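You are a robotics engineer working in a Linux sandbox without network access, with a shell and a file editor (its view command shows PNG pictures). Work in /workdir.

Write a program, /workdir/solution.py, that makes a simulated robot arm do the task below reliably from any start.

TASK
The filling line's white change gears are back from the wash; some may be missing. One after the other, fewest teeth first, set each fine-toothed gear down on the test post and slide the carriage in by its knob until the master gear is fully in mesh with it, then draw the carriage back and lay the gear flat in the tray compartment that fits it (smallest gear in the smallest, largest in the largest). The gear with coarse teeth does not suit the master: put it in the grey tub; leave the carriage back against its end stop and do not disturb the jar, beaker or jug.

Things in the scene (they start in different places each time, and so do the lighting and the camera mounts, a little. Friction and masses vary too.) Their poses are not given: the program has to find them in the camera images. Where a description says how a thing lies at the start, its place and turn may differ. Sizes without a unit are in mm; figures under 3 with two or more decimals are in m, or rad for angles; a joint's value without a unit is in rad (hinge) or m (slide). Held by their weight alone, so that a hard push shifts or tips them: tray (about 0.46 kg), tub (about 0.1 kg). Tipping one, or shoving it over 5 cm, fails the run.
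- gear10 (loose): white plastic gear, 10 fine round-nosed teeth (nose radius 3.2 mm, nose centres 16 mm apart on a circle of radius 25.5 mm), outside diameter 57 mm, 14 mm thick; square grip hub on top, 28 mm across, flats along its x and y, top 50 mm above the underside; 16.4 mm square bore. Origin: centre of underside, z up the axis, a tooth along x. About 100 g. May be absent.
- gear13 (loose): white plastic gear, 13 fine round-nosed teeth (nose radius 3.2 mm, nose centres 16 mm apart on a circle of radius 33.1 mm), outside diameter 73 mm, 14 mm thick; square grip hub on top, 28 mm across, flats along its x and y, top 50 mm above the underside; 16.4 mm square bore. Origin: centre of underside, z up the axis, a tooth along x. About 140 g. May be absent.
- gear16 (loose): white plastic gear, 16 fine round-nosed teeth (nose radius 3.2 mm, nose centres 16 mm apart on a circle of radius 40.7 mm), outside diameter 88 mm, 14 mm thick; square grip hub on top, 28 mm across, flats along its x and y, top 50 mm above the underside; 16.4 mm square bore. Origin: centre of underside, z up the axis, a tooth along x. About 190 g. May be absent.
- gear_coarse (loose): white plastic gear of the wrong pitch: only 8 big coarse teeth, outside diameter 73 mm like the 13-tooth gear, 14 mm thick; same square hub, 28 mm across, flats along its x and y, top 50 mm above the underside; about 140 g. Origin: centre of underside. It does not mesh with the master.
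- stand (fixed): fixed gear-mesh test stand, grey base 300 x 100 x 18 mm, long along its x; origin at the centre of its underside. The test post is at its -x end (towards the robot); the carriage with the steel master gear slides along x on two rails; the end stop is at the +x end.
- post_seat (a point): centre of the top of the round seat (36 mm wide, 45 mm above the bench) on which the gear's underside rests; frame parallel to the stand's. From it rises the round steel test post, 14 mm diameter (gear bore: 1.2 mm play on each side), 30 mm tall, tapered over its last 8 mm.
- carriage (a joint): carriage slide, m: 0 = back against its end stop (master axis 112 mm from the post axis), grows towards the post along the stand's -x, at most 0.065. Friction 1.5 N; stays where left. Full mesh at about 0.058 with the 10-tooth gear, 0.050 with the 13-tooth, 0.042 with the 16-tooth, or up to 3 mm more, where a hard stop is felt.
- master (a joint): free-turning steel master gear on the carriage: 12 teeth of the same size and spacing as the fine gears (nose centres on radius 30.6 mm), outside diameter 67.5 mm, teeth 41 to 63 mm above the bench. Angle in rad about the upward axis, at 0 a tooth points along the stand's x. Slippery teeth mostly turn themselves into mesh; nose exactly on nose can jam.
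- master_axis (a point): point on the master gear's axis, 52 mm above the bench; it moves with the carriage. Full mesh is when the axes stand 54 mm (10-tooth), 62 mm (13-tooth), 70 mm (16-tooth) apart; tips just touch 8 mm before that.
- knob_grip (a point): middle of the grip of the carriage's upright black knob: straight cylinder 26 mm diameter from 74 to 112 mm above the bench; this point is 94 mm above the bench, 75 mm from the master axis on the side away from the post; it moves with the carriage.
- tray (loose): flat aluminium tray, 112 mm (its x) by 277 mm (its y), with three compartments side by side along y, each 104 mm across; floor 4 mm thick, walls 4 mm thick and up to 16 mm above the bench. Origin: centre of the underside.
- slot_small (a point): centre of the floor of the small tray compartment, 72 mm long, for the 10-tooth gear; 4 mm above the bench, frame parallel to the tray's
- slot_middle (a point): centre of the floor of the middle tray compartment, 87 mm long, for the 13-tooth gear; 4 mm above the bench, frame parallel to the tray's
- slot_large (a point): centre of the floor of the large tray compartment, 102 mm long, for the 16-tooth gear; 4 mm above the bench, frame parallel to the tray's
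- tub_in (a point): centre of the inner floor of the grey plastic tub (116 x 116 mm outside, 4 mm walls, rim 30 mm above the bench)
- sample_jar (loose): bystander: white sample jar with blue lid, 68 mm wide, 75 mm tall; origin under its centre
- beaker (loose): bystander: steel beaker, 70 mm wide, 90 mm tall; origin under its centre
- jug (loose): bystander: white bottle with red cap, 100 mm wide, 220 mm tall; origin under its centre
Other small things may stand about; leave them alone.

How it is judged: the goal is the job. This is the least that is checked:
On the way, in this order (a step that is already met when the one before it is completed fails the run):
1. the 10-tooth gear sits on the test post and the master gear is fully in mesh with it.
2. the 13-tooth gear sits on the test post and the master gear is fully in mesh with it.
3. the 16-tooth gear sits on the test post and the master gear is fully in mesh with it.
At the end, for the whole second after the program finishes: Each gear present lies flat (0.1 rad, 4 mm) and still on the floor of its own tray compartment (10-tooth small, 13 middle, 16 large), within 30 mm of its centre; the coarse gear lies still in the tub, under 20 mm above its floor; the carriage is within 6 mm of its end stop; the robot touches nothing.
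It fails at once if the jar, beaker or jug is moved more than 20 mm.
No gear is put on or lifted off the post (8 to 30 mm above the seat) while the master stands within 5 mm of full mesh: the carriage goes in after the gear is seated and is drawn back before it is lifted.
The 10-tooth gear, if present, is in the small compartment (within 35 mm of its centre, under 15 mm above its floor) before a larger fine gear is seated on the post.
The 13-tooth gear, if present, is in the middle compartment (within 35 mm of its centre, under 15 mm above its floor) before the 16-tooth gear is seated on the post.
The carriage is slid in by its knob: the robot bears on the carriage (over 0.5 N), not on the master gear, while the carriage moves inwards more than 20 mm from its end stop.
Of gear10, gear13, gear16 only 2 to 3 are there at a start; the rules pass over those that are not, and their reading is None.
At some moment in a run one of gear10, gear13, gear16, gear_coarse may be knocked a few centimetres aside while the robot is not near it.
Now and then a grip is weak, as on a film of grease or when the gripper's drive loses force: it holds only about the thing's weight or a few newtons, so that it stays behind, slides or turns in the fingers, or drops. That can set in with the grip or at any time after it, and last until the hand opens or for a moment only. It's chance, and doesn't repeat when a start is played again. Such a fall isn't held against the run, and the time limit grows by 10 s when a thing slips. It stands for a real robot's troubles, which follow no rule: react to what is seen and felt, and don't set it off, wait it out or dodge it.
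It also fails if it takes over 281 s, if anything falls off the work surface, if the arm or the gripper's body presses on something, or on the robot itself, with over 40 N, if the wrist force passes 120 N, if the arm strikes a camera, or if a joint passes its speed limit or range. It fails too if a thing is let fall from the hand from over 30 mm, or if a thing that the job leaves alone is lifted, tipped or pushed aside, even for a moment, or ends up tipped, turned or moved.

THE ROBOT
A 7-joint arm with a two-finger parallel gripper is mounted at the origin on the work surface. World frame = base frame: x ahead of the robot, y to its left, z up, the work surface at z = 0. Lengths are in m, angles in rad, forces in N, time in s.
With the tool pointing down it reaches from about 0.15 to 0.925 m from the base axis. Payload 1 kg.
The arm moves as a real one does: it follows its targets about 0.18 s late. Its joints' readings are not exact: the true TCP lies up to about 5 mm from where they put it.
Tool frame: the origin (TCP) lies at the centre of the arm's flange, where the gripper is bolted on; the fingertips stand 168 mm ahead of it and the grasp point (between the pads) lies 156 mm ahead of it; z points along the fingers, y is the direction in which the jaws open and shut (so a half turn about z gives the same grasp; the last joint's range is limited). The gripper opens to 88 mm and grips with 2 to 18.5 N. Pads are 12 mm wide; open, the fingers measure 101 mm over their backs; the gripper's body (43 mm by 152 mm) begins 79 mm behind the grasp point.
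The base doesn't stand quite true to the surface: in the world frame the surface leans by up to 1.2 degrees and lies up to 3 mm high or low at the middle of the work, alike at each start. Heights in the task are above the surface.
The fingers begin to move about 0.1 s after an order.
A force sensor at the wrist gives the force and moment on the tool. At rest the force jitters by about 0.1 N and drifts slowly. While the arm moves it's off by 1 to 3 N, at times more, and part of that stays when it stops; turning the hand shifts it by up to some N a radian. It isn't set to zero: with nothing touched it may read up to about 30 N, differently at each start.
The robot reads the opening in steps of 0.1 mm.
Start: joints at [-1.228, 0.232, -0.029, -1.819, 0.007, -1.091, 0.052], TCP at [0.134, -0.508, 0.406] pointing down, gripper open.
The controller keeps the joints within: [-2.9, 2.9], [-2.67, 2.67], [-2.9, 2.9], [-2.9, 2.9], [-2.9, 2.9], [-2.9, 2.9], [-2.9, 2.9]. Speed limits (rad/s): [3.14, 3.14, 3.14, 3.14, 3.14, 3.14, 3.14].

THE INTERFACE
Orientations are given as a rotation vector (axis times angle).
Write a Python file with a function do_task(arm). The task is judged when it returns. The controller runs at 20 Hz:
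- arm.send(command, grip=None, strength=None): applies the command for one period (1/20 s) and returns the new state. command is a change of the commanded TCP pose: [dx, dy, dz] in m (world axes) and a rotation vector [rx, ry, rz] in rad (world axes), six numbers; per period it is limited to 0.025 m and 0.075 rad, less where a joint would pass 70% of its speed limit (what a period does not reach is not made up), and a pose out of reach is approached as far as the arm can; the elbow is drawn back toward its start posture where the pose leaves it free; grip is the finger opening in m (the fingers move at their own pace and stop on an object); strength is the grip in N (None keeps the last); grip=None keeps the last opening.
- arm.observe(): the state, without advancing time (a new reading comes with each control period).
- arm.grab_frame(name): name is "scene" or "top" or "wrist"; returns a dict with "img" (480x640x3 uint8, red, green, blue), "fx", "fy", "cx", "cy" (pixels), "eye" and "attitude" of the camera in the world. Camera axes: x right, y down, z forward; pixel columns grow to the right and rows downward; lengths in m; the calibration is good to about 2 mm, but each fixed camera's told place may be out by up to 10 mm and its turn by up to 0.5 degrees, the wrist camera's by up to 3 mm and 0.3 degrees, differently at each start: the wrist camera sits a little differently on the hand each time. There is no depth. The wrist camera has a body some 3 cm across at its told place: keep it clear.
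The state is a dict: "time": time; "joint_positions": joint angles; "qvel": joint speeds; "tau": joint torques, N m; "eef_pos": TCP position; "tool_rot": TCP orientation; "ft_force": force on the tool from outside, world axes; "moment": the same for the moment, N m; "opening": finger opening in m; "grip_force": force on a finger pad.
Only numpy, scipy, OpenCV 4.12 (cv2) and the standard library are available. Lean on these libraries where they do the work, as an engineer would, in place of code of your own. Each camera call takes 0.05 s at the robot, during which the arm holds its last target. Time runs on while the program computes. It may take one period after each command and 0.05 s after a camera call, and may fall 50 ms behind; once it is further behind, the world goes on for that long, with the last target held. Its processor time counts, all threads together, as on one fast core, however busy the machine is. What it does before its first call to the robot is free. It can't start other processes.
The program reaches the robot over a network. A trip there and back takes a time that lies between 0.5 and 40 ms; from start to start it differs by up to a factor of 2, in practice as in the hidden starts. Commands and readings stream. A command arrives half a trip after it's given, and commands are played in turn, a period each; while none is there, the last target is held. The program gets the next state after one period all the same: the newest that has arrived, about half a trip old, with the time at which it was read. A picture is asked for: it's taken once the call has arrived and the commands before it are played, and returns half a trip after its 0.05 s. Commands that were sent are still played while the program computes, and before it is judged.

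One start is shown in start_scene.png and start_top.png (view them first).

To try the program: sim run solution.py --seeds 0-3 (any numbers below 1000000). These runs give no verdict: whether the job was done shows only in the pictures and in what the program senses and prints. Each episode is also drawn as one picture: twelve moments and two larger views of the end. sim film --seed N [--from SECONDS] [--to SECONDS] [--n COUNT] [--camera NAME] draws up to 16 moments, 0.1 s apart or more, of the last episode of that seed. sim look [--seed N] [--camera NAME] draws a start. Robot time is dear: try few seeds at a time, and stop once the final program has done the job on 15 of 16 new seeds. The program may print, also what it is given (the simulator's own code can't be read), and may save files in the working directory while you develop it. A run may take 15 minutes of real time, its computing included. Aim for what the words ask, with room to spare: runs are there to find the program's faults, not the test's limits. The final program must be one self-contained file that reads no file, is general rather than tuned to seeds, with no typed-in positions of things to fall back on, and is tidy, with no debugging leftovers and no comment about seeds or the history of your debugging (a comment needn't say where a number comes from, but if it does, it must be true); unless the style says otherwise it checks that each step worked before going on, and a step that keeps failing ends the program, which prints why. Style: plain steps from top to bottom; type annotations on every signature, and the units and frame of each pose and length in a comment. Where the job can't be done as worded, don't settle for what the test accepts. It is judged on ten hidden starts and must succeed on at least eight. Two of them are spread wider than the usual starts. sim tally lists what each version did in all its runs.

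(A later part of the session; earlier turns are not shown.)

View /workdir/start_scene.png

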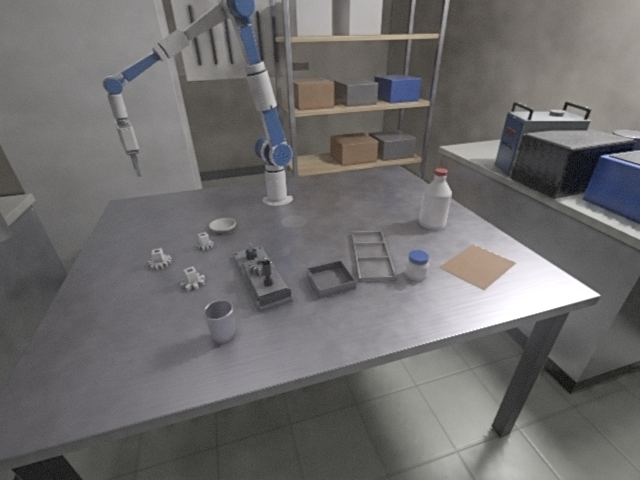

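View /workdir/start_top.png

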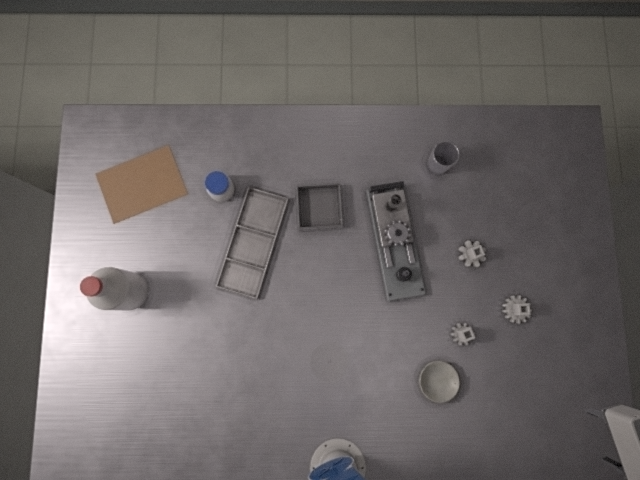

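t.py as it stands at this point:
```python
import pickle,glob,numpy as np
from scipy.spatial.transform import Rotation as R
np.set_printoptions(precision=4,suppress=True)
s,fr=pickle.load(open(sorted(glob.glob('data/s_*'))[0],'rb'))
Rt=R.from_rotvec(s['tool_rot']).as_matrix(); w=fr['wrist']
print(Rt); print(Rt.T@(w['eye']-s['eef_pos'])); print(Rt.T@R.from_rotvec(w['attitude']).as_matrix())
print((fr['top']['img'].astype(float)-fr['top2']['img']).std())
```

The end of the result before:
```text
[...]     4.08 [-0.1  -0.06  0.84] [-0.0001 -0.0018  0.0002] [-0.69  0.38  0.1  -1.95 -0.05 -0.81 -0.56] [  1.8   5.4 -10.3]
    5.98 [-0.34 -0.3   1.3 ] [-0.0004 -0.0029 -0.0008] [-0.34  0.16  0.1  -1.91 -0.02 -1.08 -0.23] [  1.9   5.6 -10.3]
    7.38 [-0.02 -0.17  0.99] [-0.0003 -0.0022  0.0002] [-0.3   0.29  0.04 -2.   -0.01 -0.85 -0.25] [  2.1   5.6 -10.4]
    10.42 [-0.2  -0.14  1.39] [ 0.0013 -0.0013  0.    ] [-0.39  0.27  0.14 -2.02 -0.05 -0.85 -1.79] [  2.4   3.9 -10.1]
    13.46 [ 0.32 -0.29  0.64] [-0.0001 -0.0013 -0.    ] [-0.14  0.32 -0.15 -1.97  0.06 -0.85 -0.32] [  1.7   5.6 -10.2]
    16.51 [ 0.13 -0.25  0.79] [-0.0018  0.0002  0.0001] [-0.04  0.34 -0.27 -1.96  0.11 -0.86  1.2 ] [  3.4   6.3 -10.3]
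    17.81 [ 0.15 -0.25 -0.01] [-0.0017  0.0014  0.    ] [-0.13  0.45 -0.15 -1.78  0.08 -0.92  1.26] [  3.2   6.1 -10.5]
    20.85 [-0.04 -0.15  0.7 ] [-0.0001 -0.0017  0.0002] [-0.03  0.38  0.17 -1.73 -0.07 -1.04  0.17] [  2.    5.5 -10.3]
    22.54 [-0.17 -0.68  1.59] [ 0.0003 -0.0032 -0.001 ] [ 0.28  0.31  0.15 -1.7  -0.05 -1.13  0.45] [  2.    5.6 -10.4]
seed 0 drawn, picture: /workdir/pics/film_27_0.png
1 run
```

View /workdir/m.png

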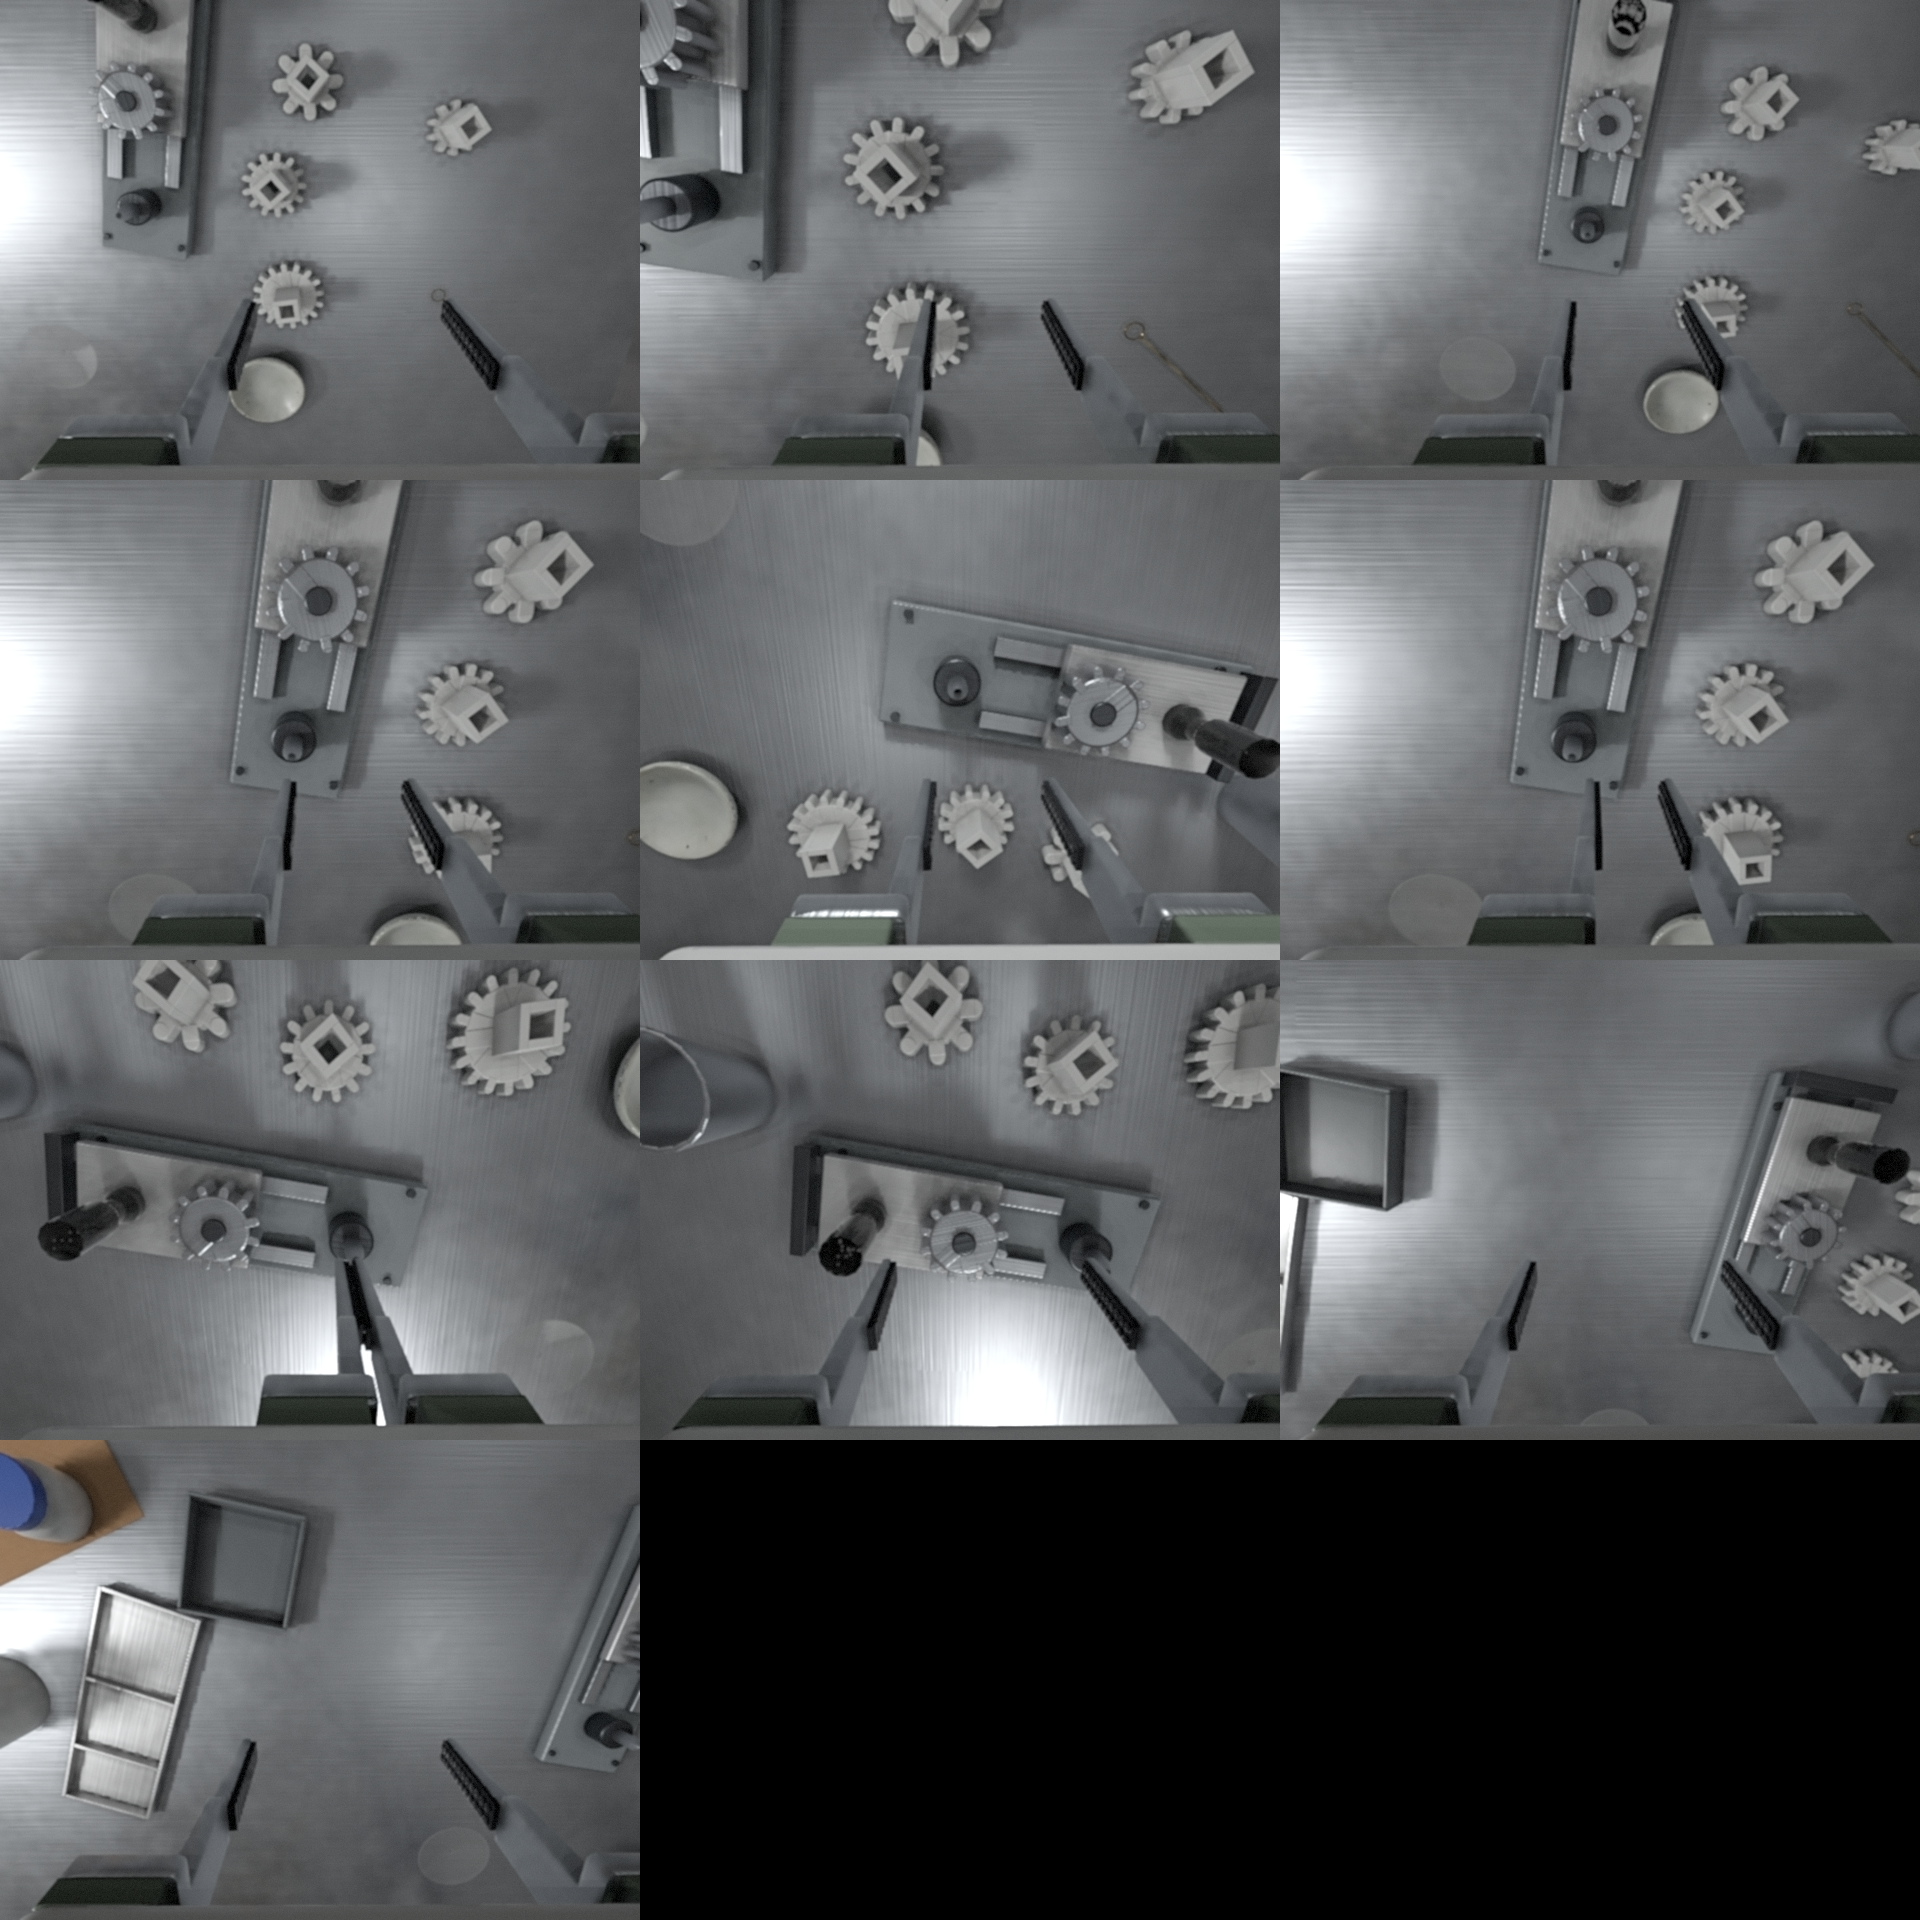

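```bash
cd /workdir; cat > u.py <<'E'
import pickle,glob,cv2,numpy as np
from scipy.spatial.transform import Rotation as R
np.set_printoptions(precision=4,suppress=True,linewidth=160)
def proj(f,P):
    c=(np.asarray(P)-f['eye'])@R.from_rotvec(f['attitude']).as_matrix()
    return np.stack([f['fx']*c[...,0]/c[...,2]+f['cx'],f['fy']*c[...,1]/c[...,2]+f['cy']],-1)
def ray(f,uv): return R.from_rotvec(f['attitude']).apply([(uv[0]-f['cx'])/f['fx'],(uv[1]-f['cy'])/f['fy'],1])
def back(f,uv,z):
    d=ray(f,uv); return f['eye']+d*(z-f['eye'][2])/d[2]
def rect(f,c,yaw,z,w,h,s):
    x,y=np.meshgrid((np.arange(w)-w/2)*s,-(np.arange(h)-h/2)*s)
    P=np.stack([c[0]+x*np.cos(yaw)-y*np.sin(yaw),c[1]+x*np.sin(yaw)+y*np.cos(yaw),x*0+z],-1)
    m=proj(f,P).astype('f4'); return cv2.remap(f['img'][...,::-1].copy(),m,None,cv2.INTER_CUBIC)
def grid(ims,n):
    ims=list(ims)+[ims[0]*0]*(-len(ims)%n)
    return np.vstack([np.hstack(ims[i:i+n]) for i in range(0,len(ims),n)])
E
cat > t.py <<'E'
from u import *
o,l=pickle.load(open('data/w0.pkl','rb'))
F=[f for s,f in o]
ims=[cv2.resize(F[i]['img'][y:y+240,x:x+440,::-1],None,fx=2.2,fy=2.2,interpolation=cv2.INTER_CUBIC) for i,x,y in [(4,200,100),(6,20,130),(7,120,130),(3,100,30)]]
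cv2.imwrite('m.png',grid(ims,2))
E
python3 t.py
```

View /workdir/m.png

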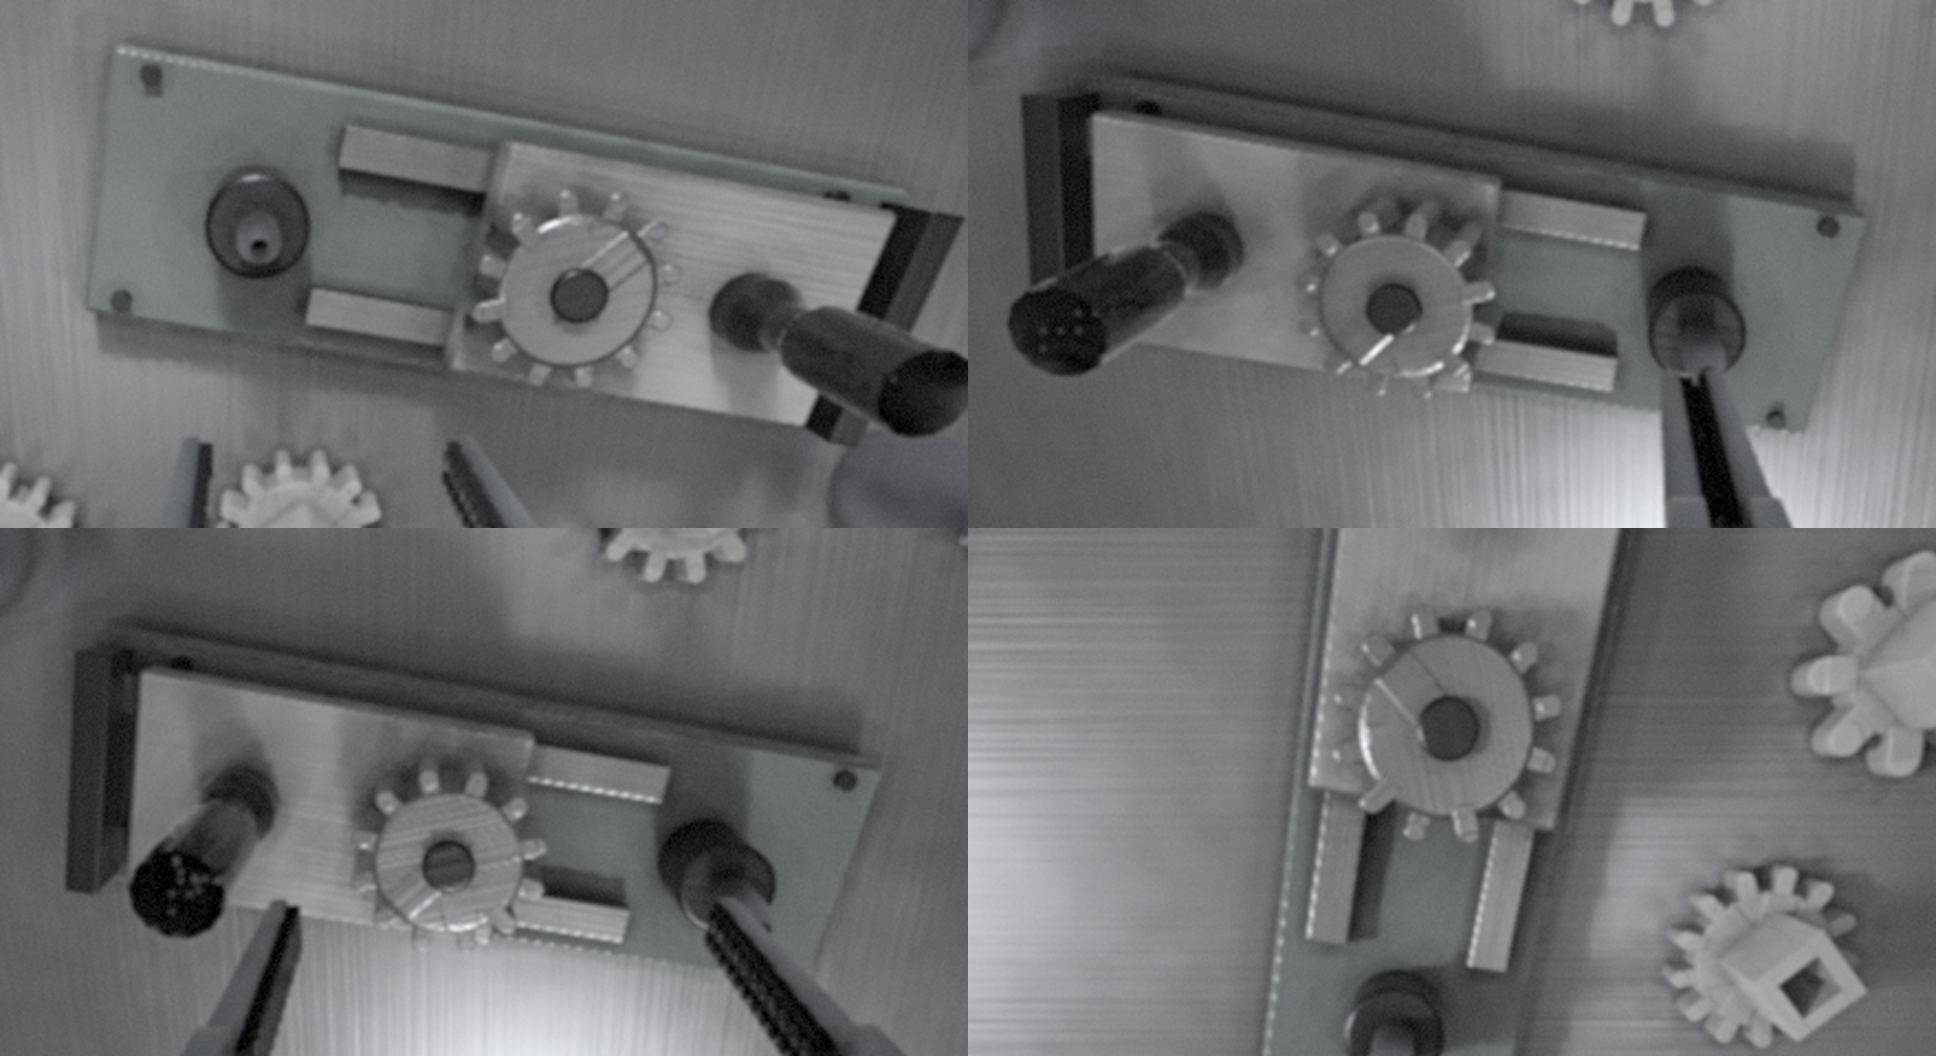

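```bash
cd /workdir; cat > t.py <<'E'
from u import *
from scipy.optimize import least_squares
o,l=pickle.load(open('data/w0.pkl','rb'))
F=[f for s,f in o]
obs={4:((200,100,0,0),dict(sp=(151,75),sm=(121,300),cap=(580,295),knob=(920,393),seat=(258,226),rpo=(348,126),rpi=(339,167),rmi=(311,289),rmo=(305,322),bp=(116,45),bm=(87,309),cfp=(510,143),crp=(893,212))),
6:((20,130,968,0),dict(sm=(1827,226),sp=(1775,416),cap=(1393,308),knob=(1056,330),rmo=(1645,213),rmi=(1641,248),rpi=(1616,357),rpo=(1615,390),bm=(1865,215),bp=(1803,432),cfm=(1500,183),crm=(1094,112),seat=(1697,331),e1=(1022,96),e2=(1058,99))),
7:((120,130,0,528),dict(sm=(844,779),cap=(448,866),knob=(177,892),rmo=(669,768),rmi=(661,803),rpi=(629,910),rpo=(623,942),bm=(881,768),cfm=(533,740),crm=(140,668),e1=(76,651),e2=(110,655))),
3:((100,30,968,528),dict(cap=(1449,729),rpo=(1306,939),rpi=(1346,943),rmi=(1467,967),rmo=(1506,971),cfp=(1311,787),cfm=(1551,829)))}
names=sorted({k for _,d in obs.values() for k in d if sum(k in e for _,e in obs.values())>1})
def cam(f,x):
    r=R.from_rotvec(f['attitude']); g=dict(f); g['eye']=f['eye']+r.apply(x[:3]); g['attitude']=(r*R.from_rotvec(x[3:6])).as_rotvec(); return g
def res(x):
    P=x[6:].reshape(-1,3); r=[]
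    for i,(of,d) in obs.items():
        for k,uv in d.items():
            if k in names: r+=list(proj(cam(F[i],x),P[names.index(k)])-((np.array(uv)-of[2:]+.5)/2.2-.5+of[:2]))
    return np.r_[r,x[:3]/.002*.5,x[3:6]/.003*.5]
s=least_squares(res,np.r_[np.zeros(6),np.tile([.5,-.17,.03],len(names))],x_scale=.001)
print(s.x[:6],s.fun.std()); P=dict(zip(names,s.x[6:].reshape(-1,3)))
d=P['cap']-P['seat']; yaw=np.arctan2(d[1],d[0]); print(yaw,P['seat'])
for k,p in P.items(): print(k,(R.from_euler('z',-yaw).apply(p-P['seat']*[1,1,0])*1e3).round(1))
ims=[rect(cam(F[i],s.x),P['seat'][:2]+.1*np.array([np.cos(yaw),np.sin(yaw)]),yaw,z,900,300,.0004) for z in (.018,.027,.04,.063) for i in (4,7)]
cv2.imwrite('m.png',grid(ims,2))
E
python3 t.py
```

View /workdir/m.png

```text
[-0.0019 -0.0015 -0.0005 -0.0014  0.0059  0.0011] 0.4084745001619402
-0.174976205736713 [ 0.4563 -0.1285  0.0349]
bm [-58.3 -48.4  10.9]
bp [-59.6  49.7   7.4]
cap [104.6  -0.   57.5]
cfm [ 79.5 -40.4  26.5]
cfp [79.4 41.7 29.5]
crm [220.7 -41.1  25.5]
e1 [240.4 -44.1  31.3]
e2 [229.4 -44.7  30.1]
knob [180.5  -0.6 103.6]
rmi [ 24.6 -22.6  19. ]
rmo [ 25.4 -36.5  18.4]
rpi [25.7 23.2 19.4]
rpo [24.8 37.5 20.2]
seat [ 0.   0.  34.9]
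sm [-45.2 -41.9  11.8]
sp [-45.3  42.1  11. ]
```

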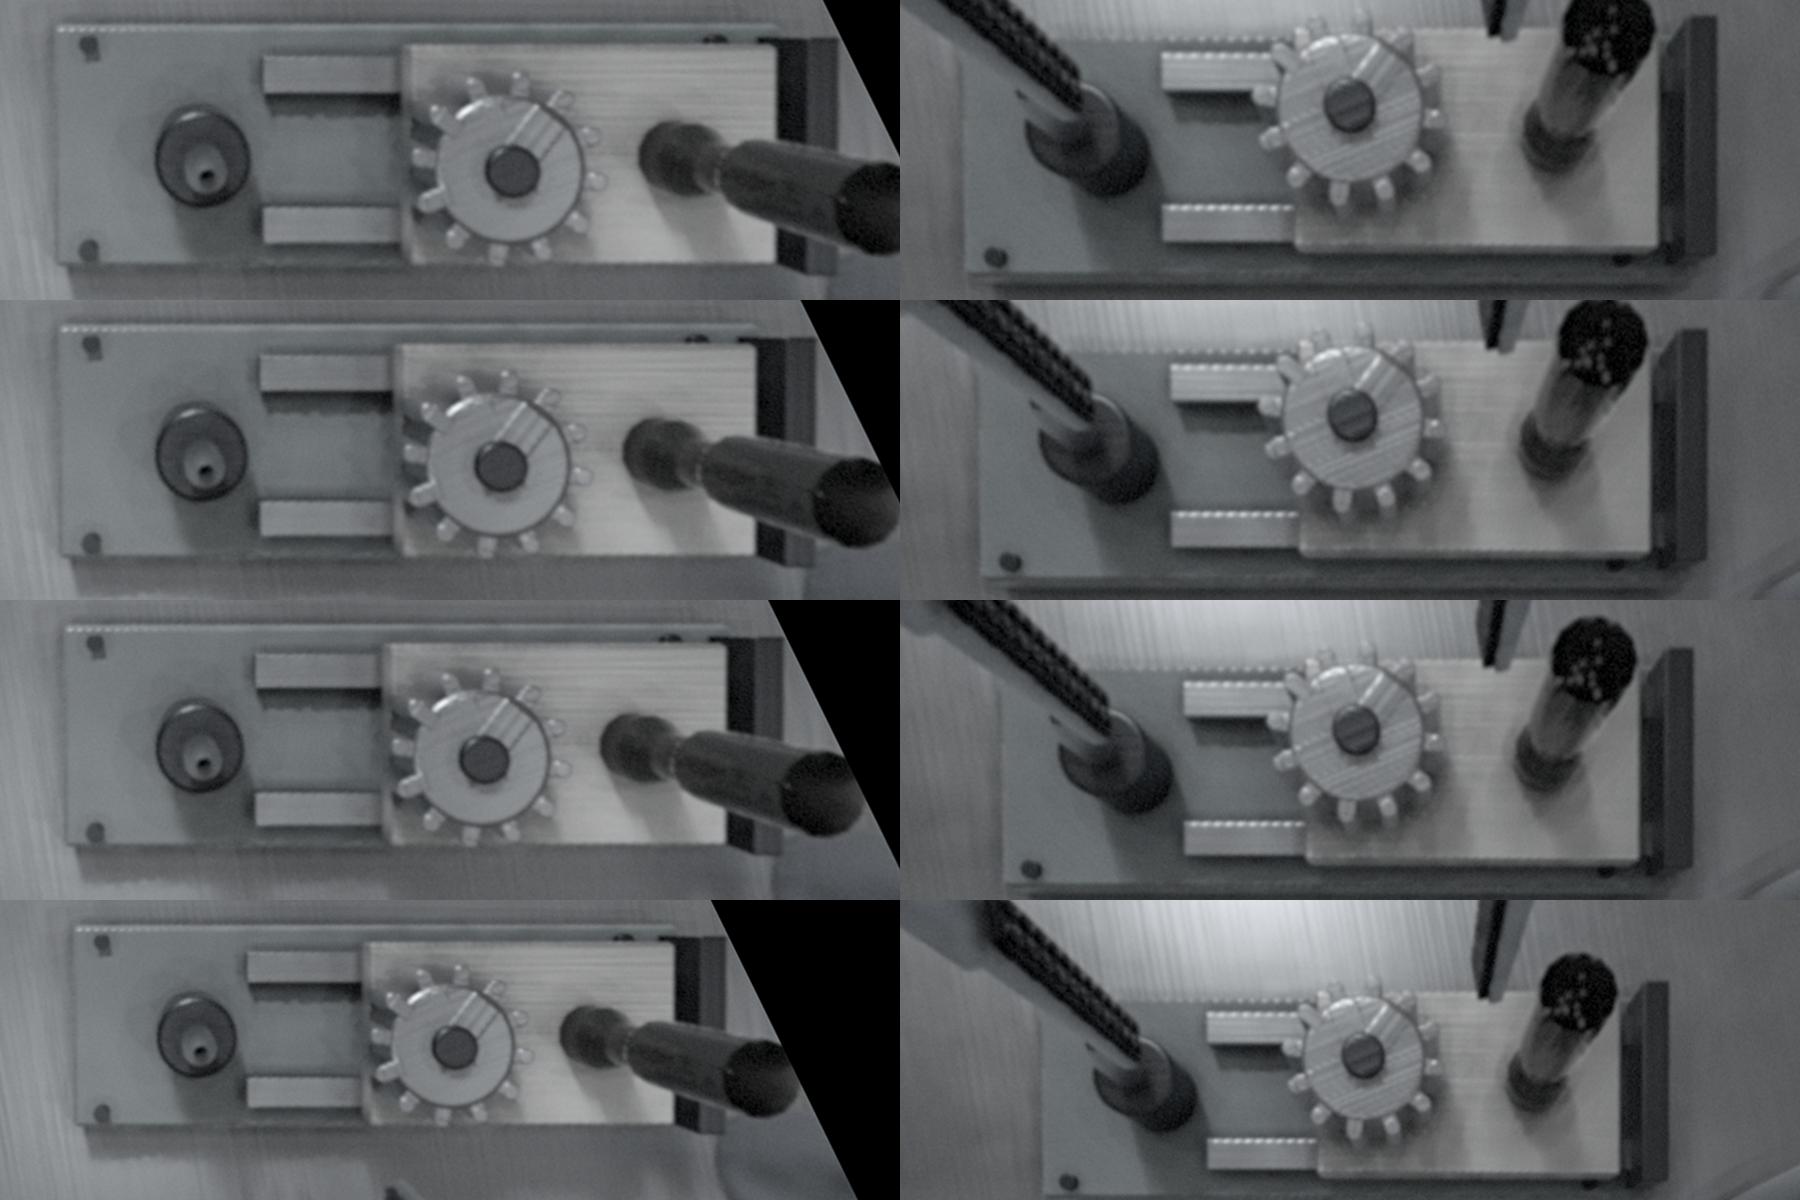

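```bash
cd /workdir; cat > t.py <<'E'
from u import *
import time
ims=[]
G={8:(24,36.5),10:(20,28.7),13:(27.5,36.3),16:(35,43.9)}
for k in range(24):
    s,fr=pickle.load(open(f'data/top_{k:03d}.pkl','rb'))
    f=dict(fr['top']); f['img']=((f['img'].astype('f4')+fr['top2']['img'])/2)
    im=rect(f,(.5,0),-np.pi/2,.010,700,400,.002); g=np.log(np.maximum(im.mean(2),1)+10)
    vis=np.clip(im*1.3,0,255).astype('u1'); x,y=np.meshgrid(np.arange(-24,25)*2.,np.arange(-24,25)*2.); r=np.hypot(x,y); th=np.arctan2(y,x)
    out=[]
    hp=g-cv2.GaussianBlur(g,(0,0),3)
    for n,(a,b) in G.items():
        w=np.exp(-((r-(a+b)/2-.5)/((b-a)*.45))**2); w/=w.sum()
        m=np.hypot(cv2.filter2D(hp,-1,w*np.cos(n*th)),cv2.filter2D(hp,-1,w*np.sin(n*th)))
        e=np.sqrt(cv2.filter2D(hp*hp,-1,w)+.03**2); m=m/e
        _,v,_,p=cv2.minMaxLoc(m); cv2.circle(m,p,15,0,-1); v2=m.max()
        out.append(f'{n}: {v:.2f}/{v2:.2f}')
        if v>.35: cv2.circle(vis,p,int(b/2)+3,(0,0,255)); cv2.putText(vis,str(n),(p[0]+15,p[1]-15),0,.5,(0,255,0))
    print(k,out); ims.append(vis[40:320,60:680])
cv2.imwrite('m.png',grid(ims[:21],3))
E
python3 t.py
```

View /workdir/m.png

```text
0 ['8: 0.50/0.35', '10: 0.42/0.38', '13: 0.54/0.39', '16: 0.56/0.38']
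1 ['8: 0.54/0.37', '10: 0.47/0.41', '13: 0.56/0.42', '16: 0.36/0.31']
2 ['8: 0.55/0.33', '10: 0.42/0.40', '13: 0.58/0.42', '16: 0.62/0.38']
3 ['8: 0.53/0.35', '10: 0.42/0.41', '13: 0.42/0.41', '16: 0.57/0.33']
4 ['8: 0.55/0.33', '10: 0.45/0.40', '13: 0.55/0.42', '16: 0.61/0.35']
5 ['8: 0.55/0.35', '10: 0.41/0.41', '13: 0.50/0.39', '16: 0.56/0.35']
6 ['8: 0.55/0.34', '10: 0.41/0.38', '13: 0.51/0.41', '16: 0.60/0.40']
7 ['8: 0.52/0.32', '10: 0.43/0.41', '13: 0.53/0.41', '16: 0.35/0.30']
8 ['8: 0.55/0.33', '10: 0.40/0.39', '13: 0.54/0.40', '16: 0.60/0.37']
9 ['8: 0.56/0.34', '10: 0.39/0.39', '13: 0.54/0.40', '16: 0.58/0.37']
10 ['8: 0.54/0.33', '10: 0.47/0.41', '13: 0.41/0.39', '16: 0.58/0.30']
11 ['8: 0.46/0.36', '10: 0.47/0.44', '13: 0.54/0.43', '16: 0.60/0.36']
12 ['8: 0.48/0.34', '10: 0.43/0.42', '13: 0.59/0.40', '16: 0.60/0.35']
13 ['8: 0.50/0.34', '10: 0.41/0.40', '13: 0.47/0.41', '16: 0.61/0.37']
14 ['8: 0.48/0.35', '10: 0.49/0.39', '13: 0.53/0.41', '16: 0.61/0.38']
15 ['8: 0.54/0.35', '10: 0.41/0.40', '13: 0.53/0.42', '16: 0.59/0.36']
16 ['8: 0.51/0.36', '10: 0.41/0.40', '13: 0.50/0.40', '16: 0.37/0.32']
17 ['8: 0.49/0.35', '10: 0.39/0.38', '13: 0.53/0.40', '16: 0.62/0.38']
18 ['8: 0.51/0.34', '10: 0.41/0.40', '13: 0.59/0.40', '16: 0.37/0.32']
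19 ['8: 0.52/0.35', '10: 0.41/0.39', '13: 0.57/0.41', '16: 0.59/0.37']
20 ['8: 0.55/0.36', '10: 0.46/0.38', '13: 0.53/0.40', '16: 0.36/0.30']
21 ['8: 0.53/0.33', '10: 0.40/0.40', '13: 0.41/0.39', '16: 0.56/0.31']
22 ['8: 0.46/0.31', '10: 0.49/0.37', '13: 0.49/0.40', '16: 0.59/0.38']
23 ['8: 0.53/0.35', '10: 0.48/0.41', '13: 0.59/0.41', '16: 0.60/0.37']
```

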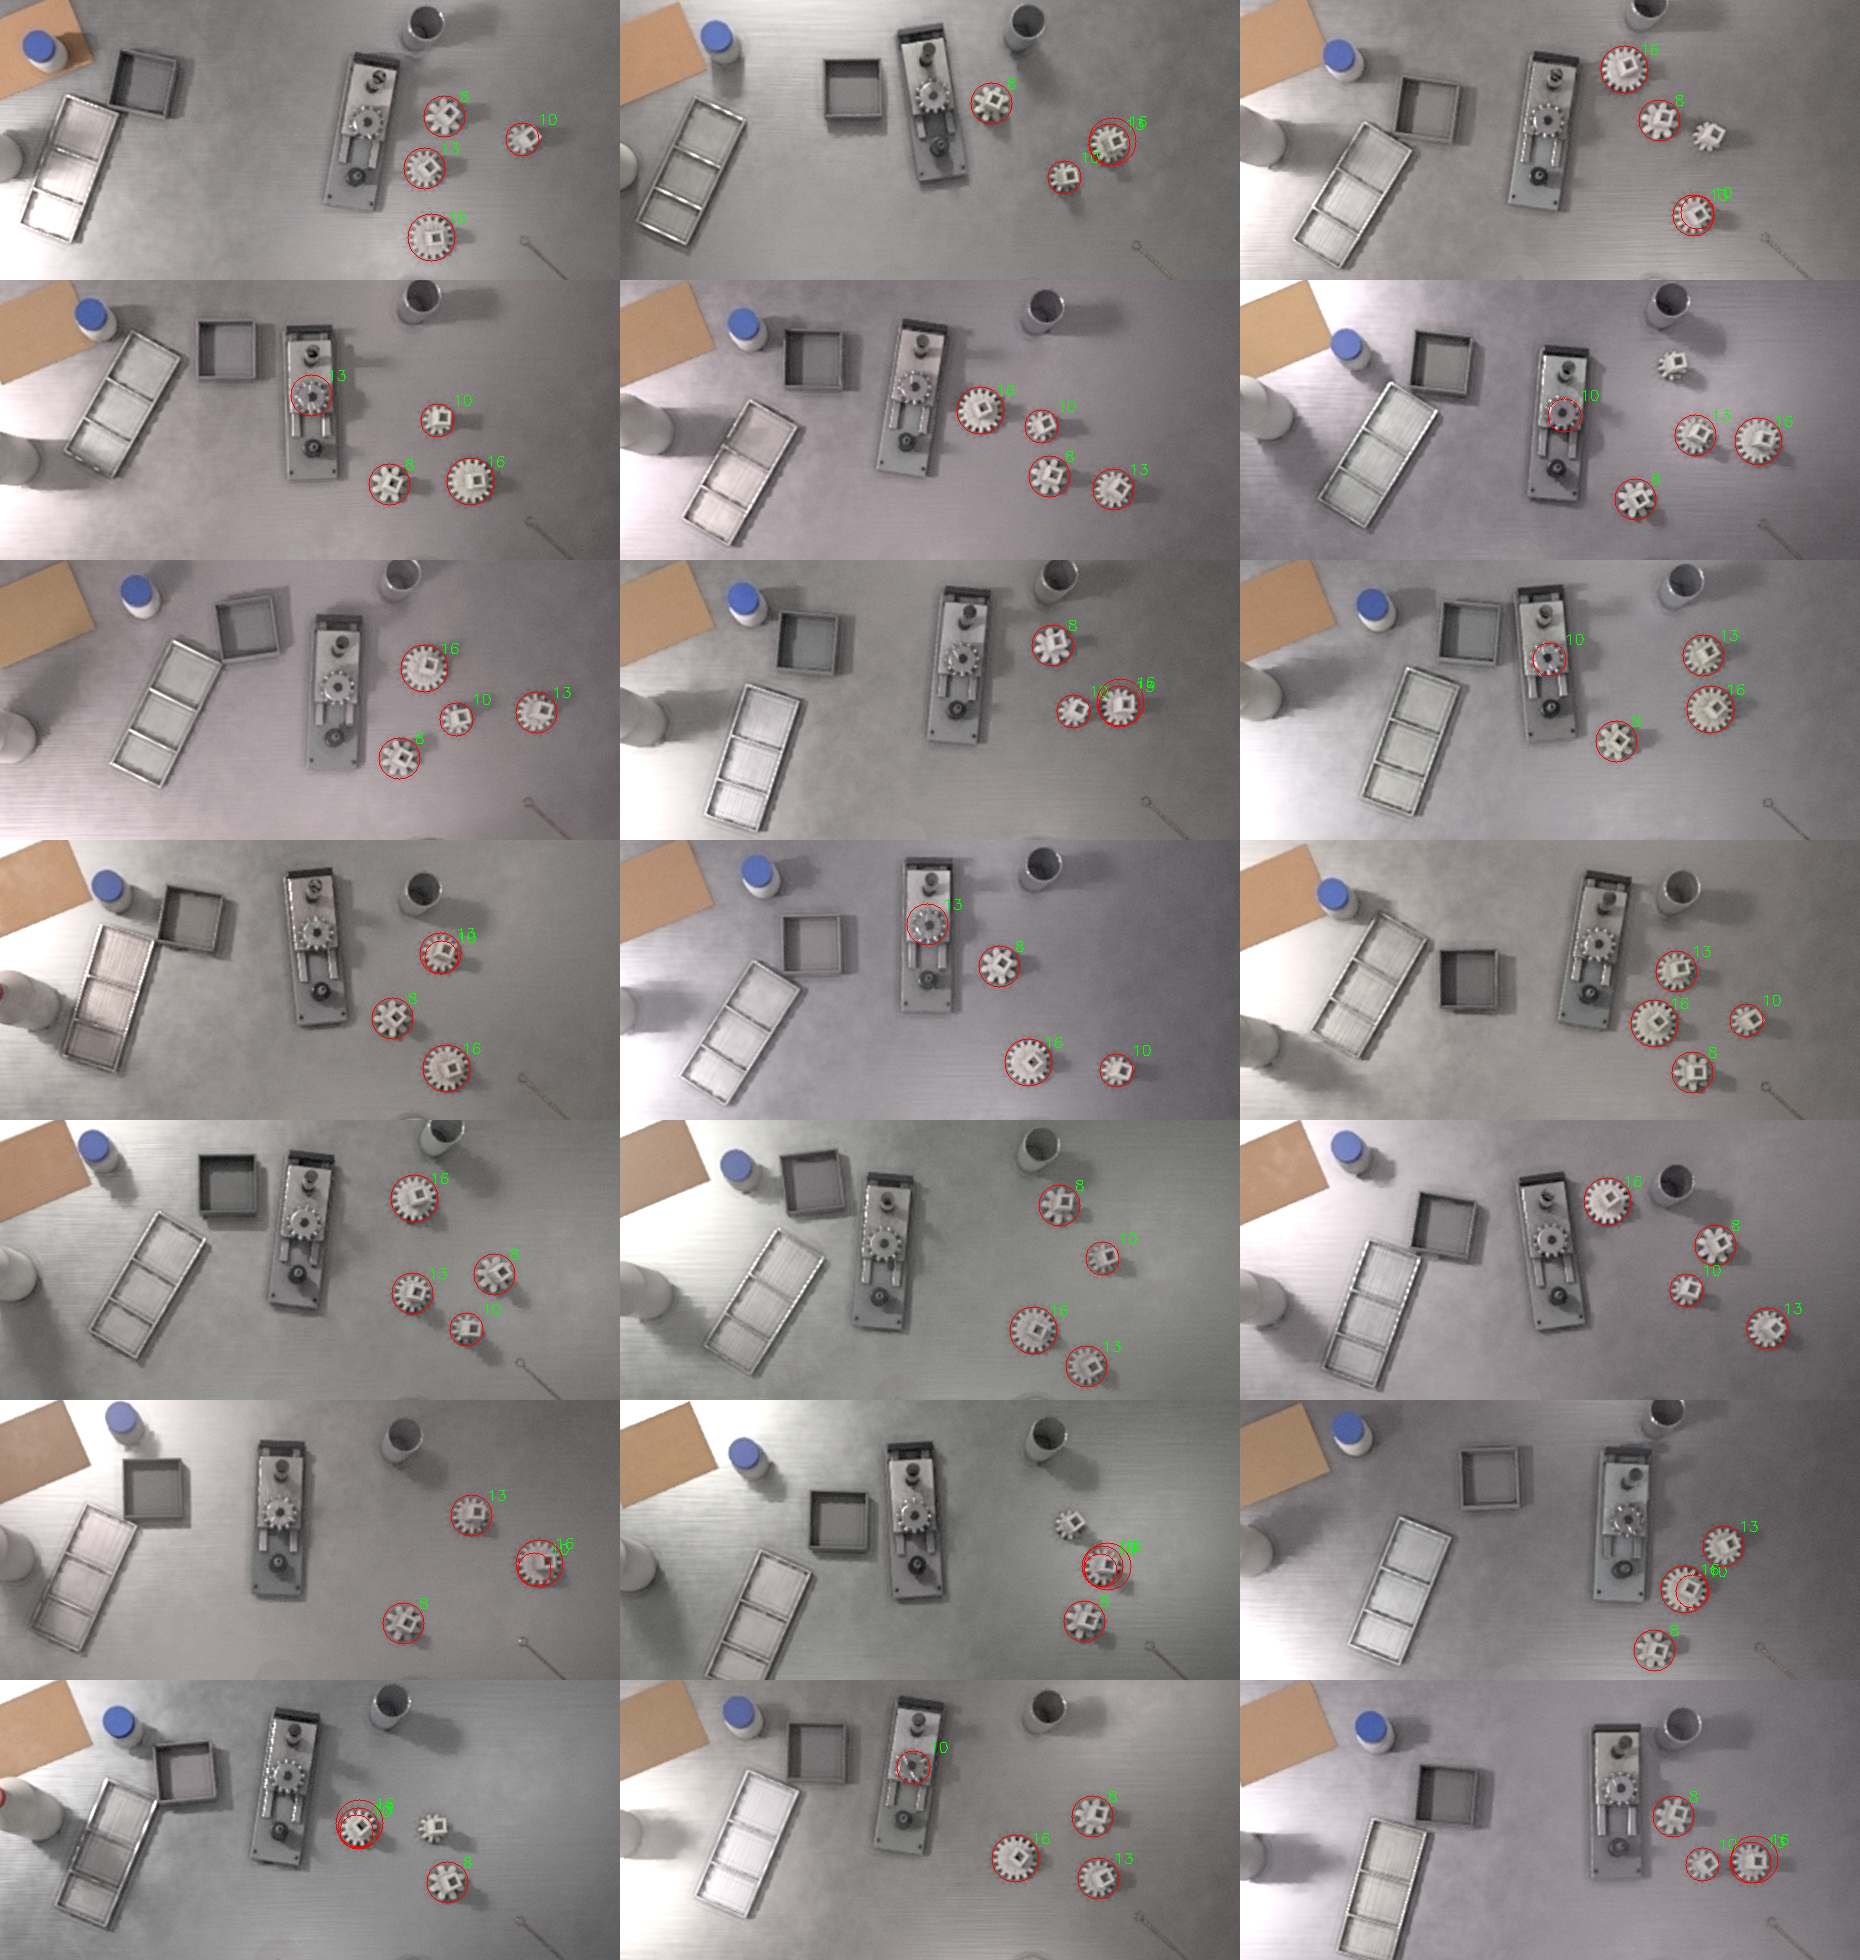

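```bash
cd /workdir; cat > t.py <<'E'
from u import *
o,l=pickle.load(open('data/w0.pkl','rb'))
F=[f for s,f in o]
ims=[]
for i,uv in [(1,(253,167)),(6,(327,90)),(7,(293,52)),(6,(508,72)),(0,(454,128)),(0,(308,82))]:
    ims.append(rect(F[i],back(F[i],uv,.005),0,.005,500,500,.0002))
cv2.imwrite('m.png',grid(ims,3))
# finger geometry in tool frame from both openings
for nm,pts in dict(tipR=[(0,(441,300)),(1,(405,303))],padtopR=[(0,(487,388)),(1,(439,388))],blockR=[(0,(575,411)),(1,(512,411))]).items():
    A=[];b=[]
    for i,uv in pts:
        s,f=o[i]; Rt=R.from_rotvec(s['tool_rot']); e=Rt.inv().apply(f['eye']-s['eef_pos'])-[0,s['opening']/2,0]; d=Rt.inv().apply(ray(f,uv)); d/=np.linalg.norm(d)
        M=np.eye(3)-np.outer(d,d); A.append(M); b.append(M@e)
    print(nm,np.linalg.lstsq(np.vstack(A),np.hstack(b))[0]*1e3)
E
python3 t.py; sim film --seed 0 --from 3.5 --to 17 --n 6
```

View /workdir/m.png

View /workdir/pics/film_27_0.png

```text
tipR [ -3.5743   6.2091 179.3205]
padtopR [-16.0134   8.2696 131.0903]
blockR [  0.3977  18.2603 102.6805]
picture: /workdir/pics/part_0_0.png
```

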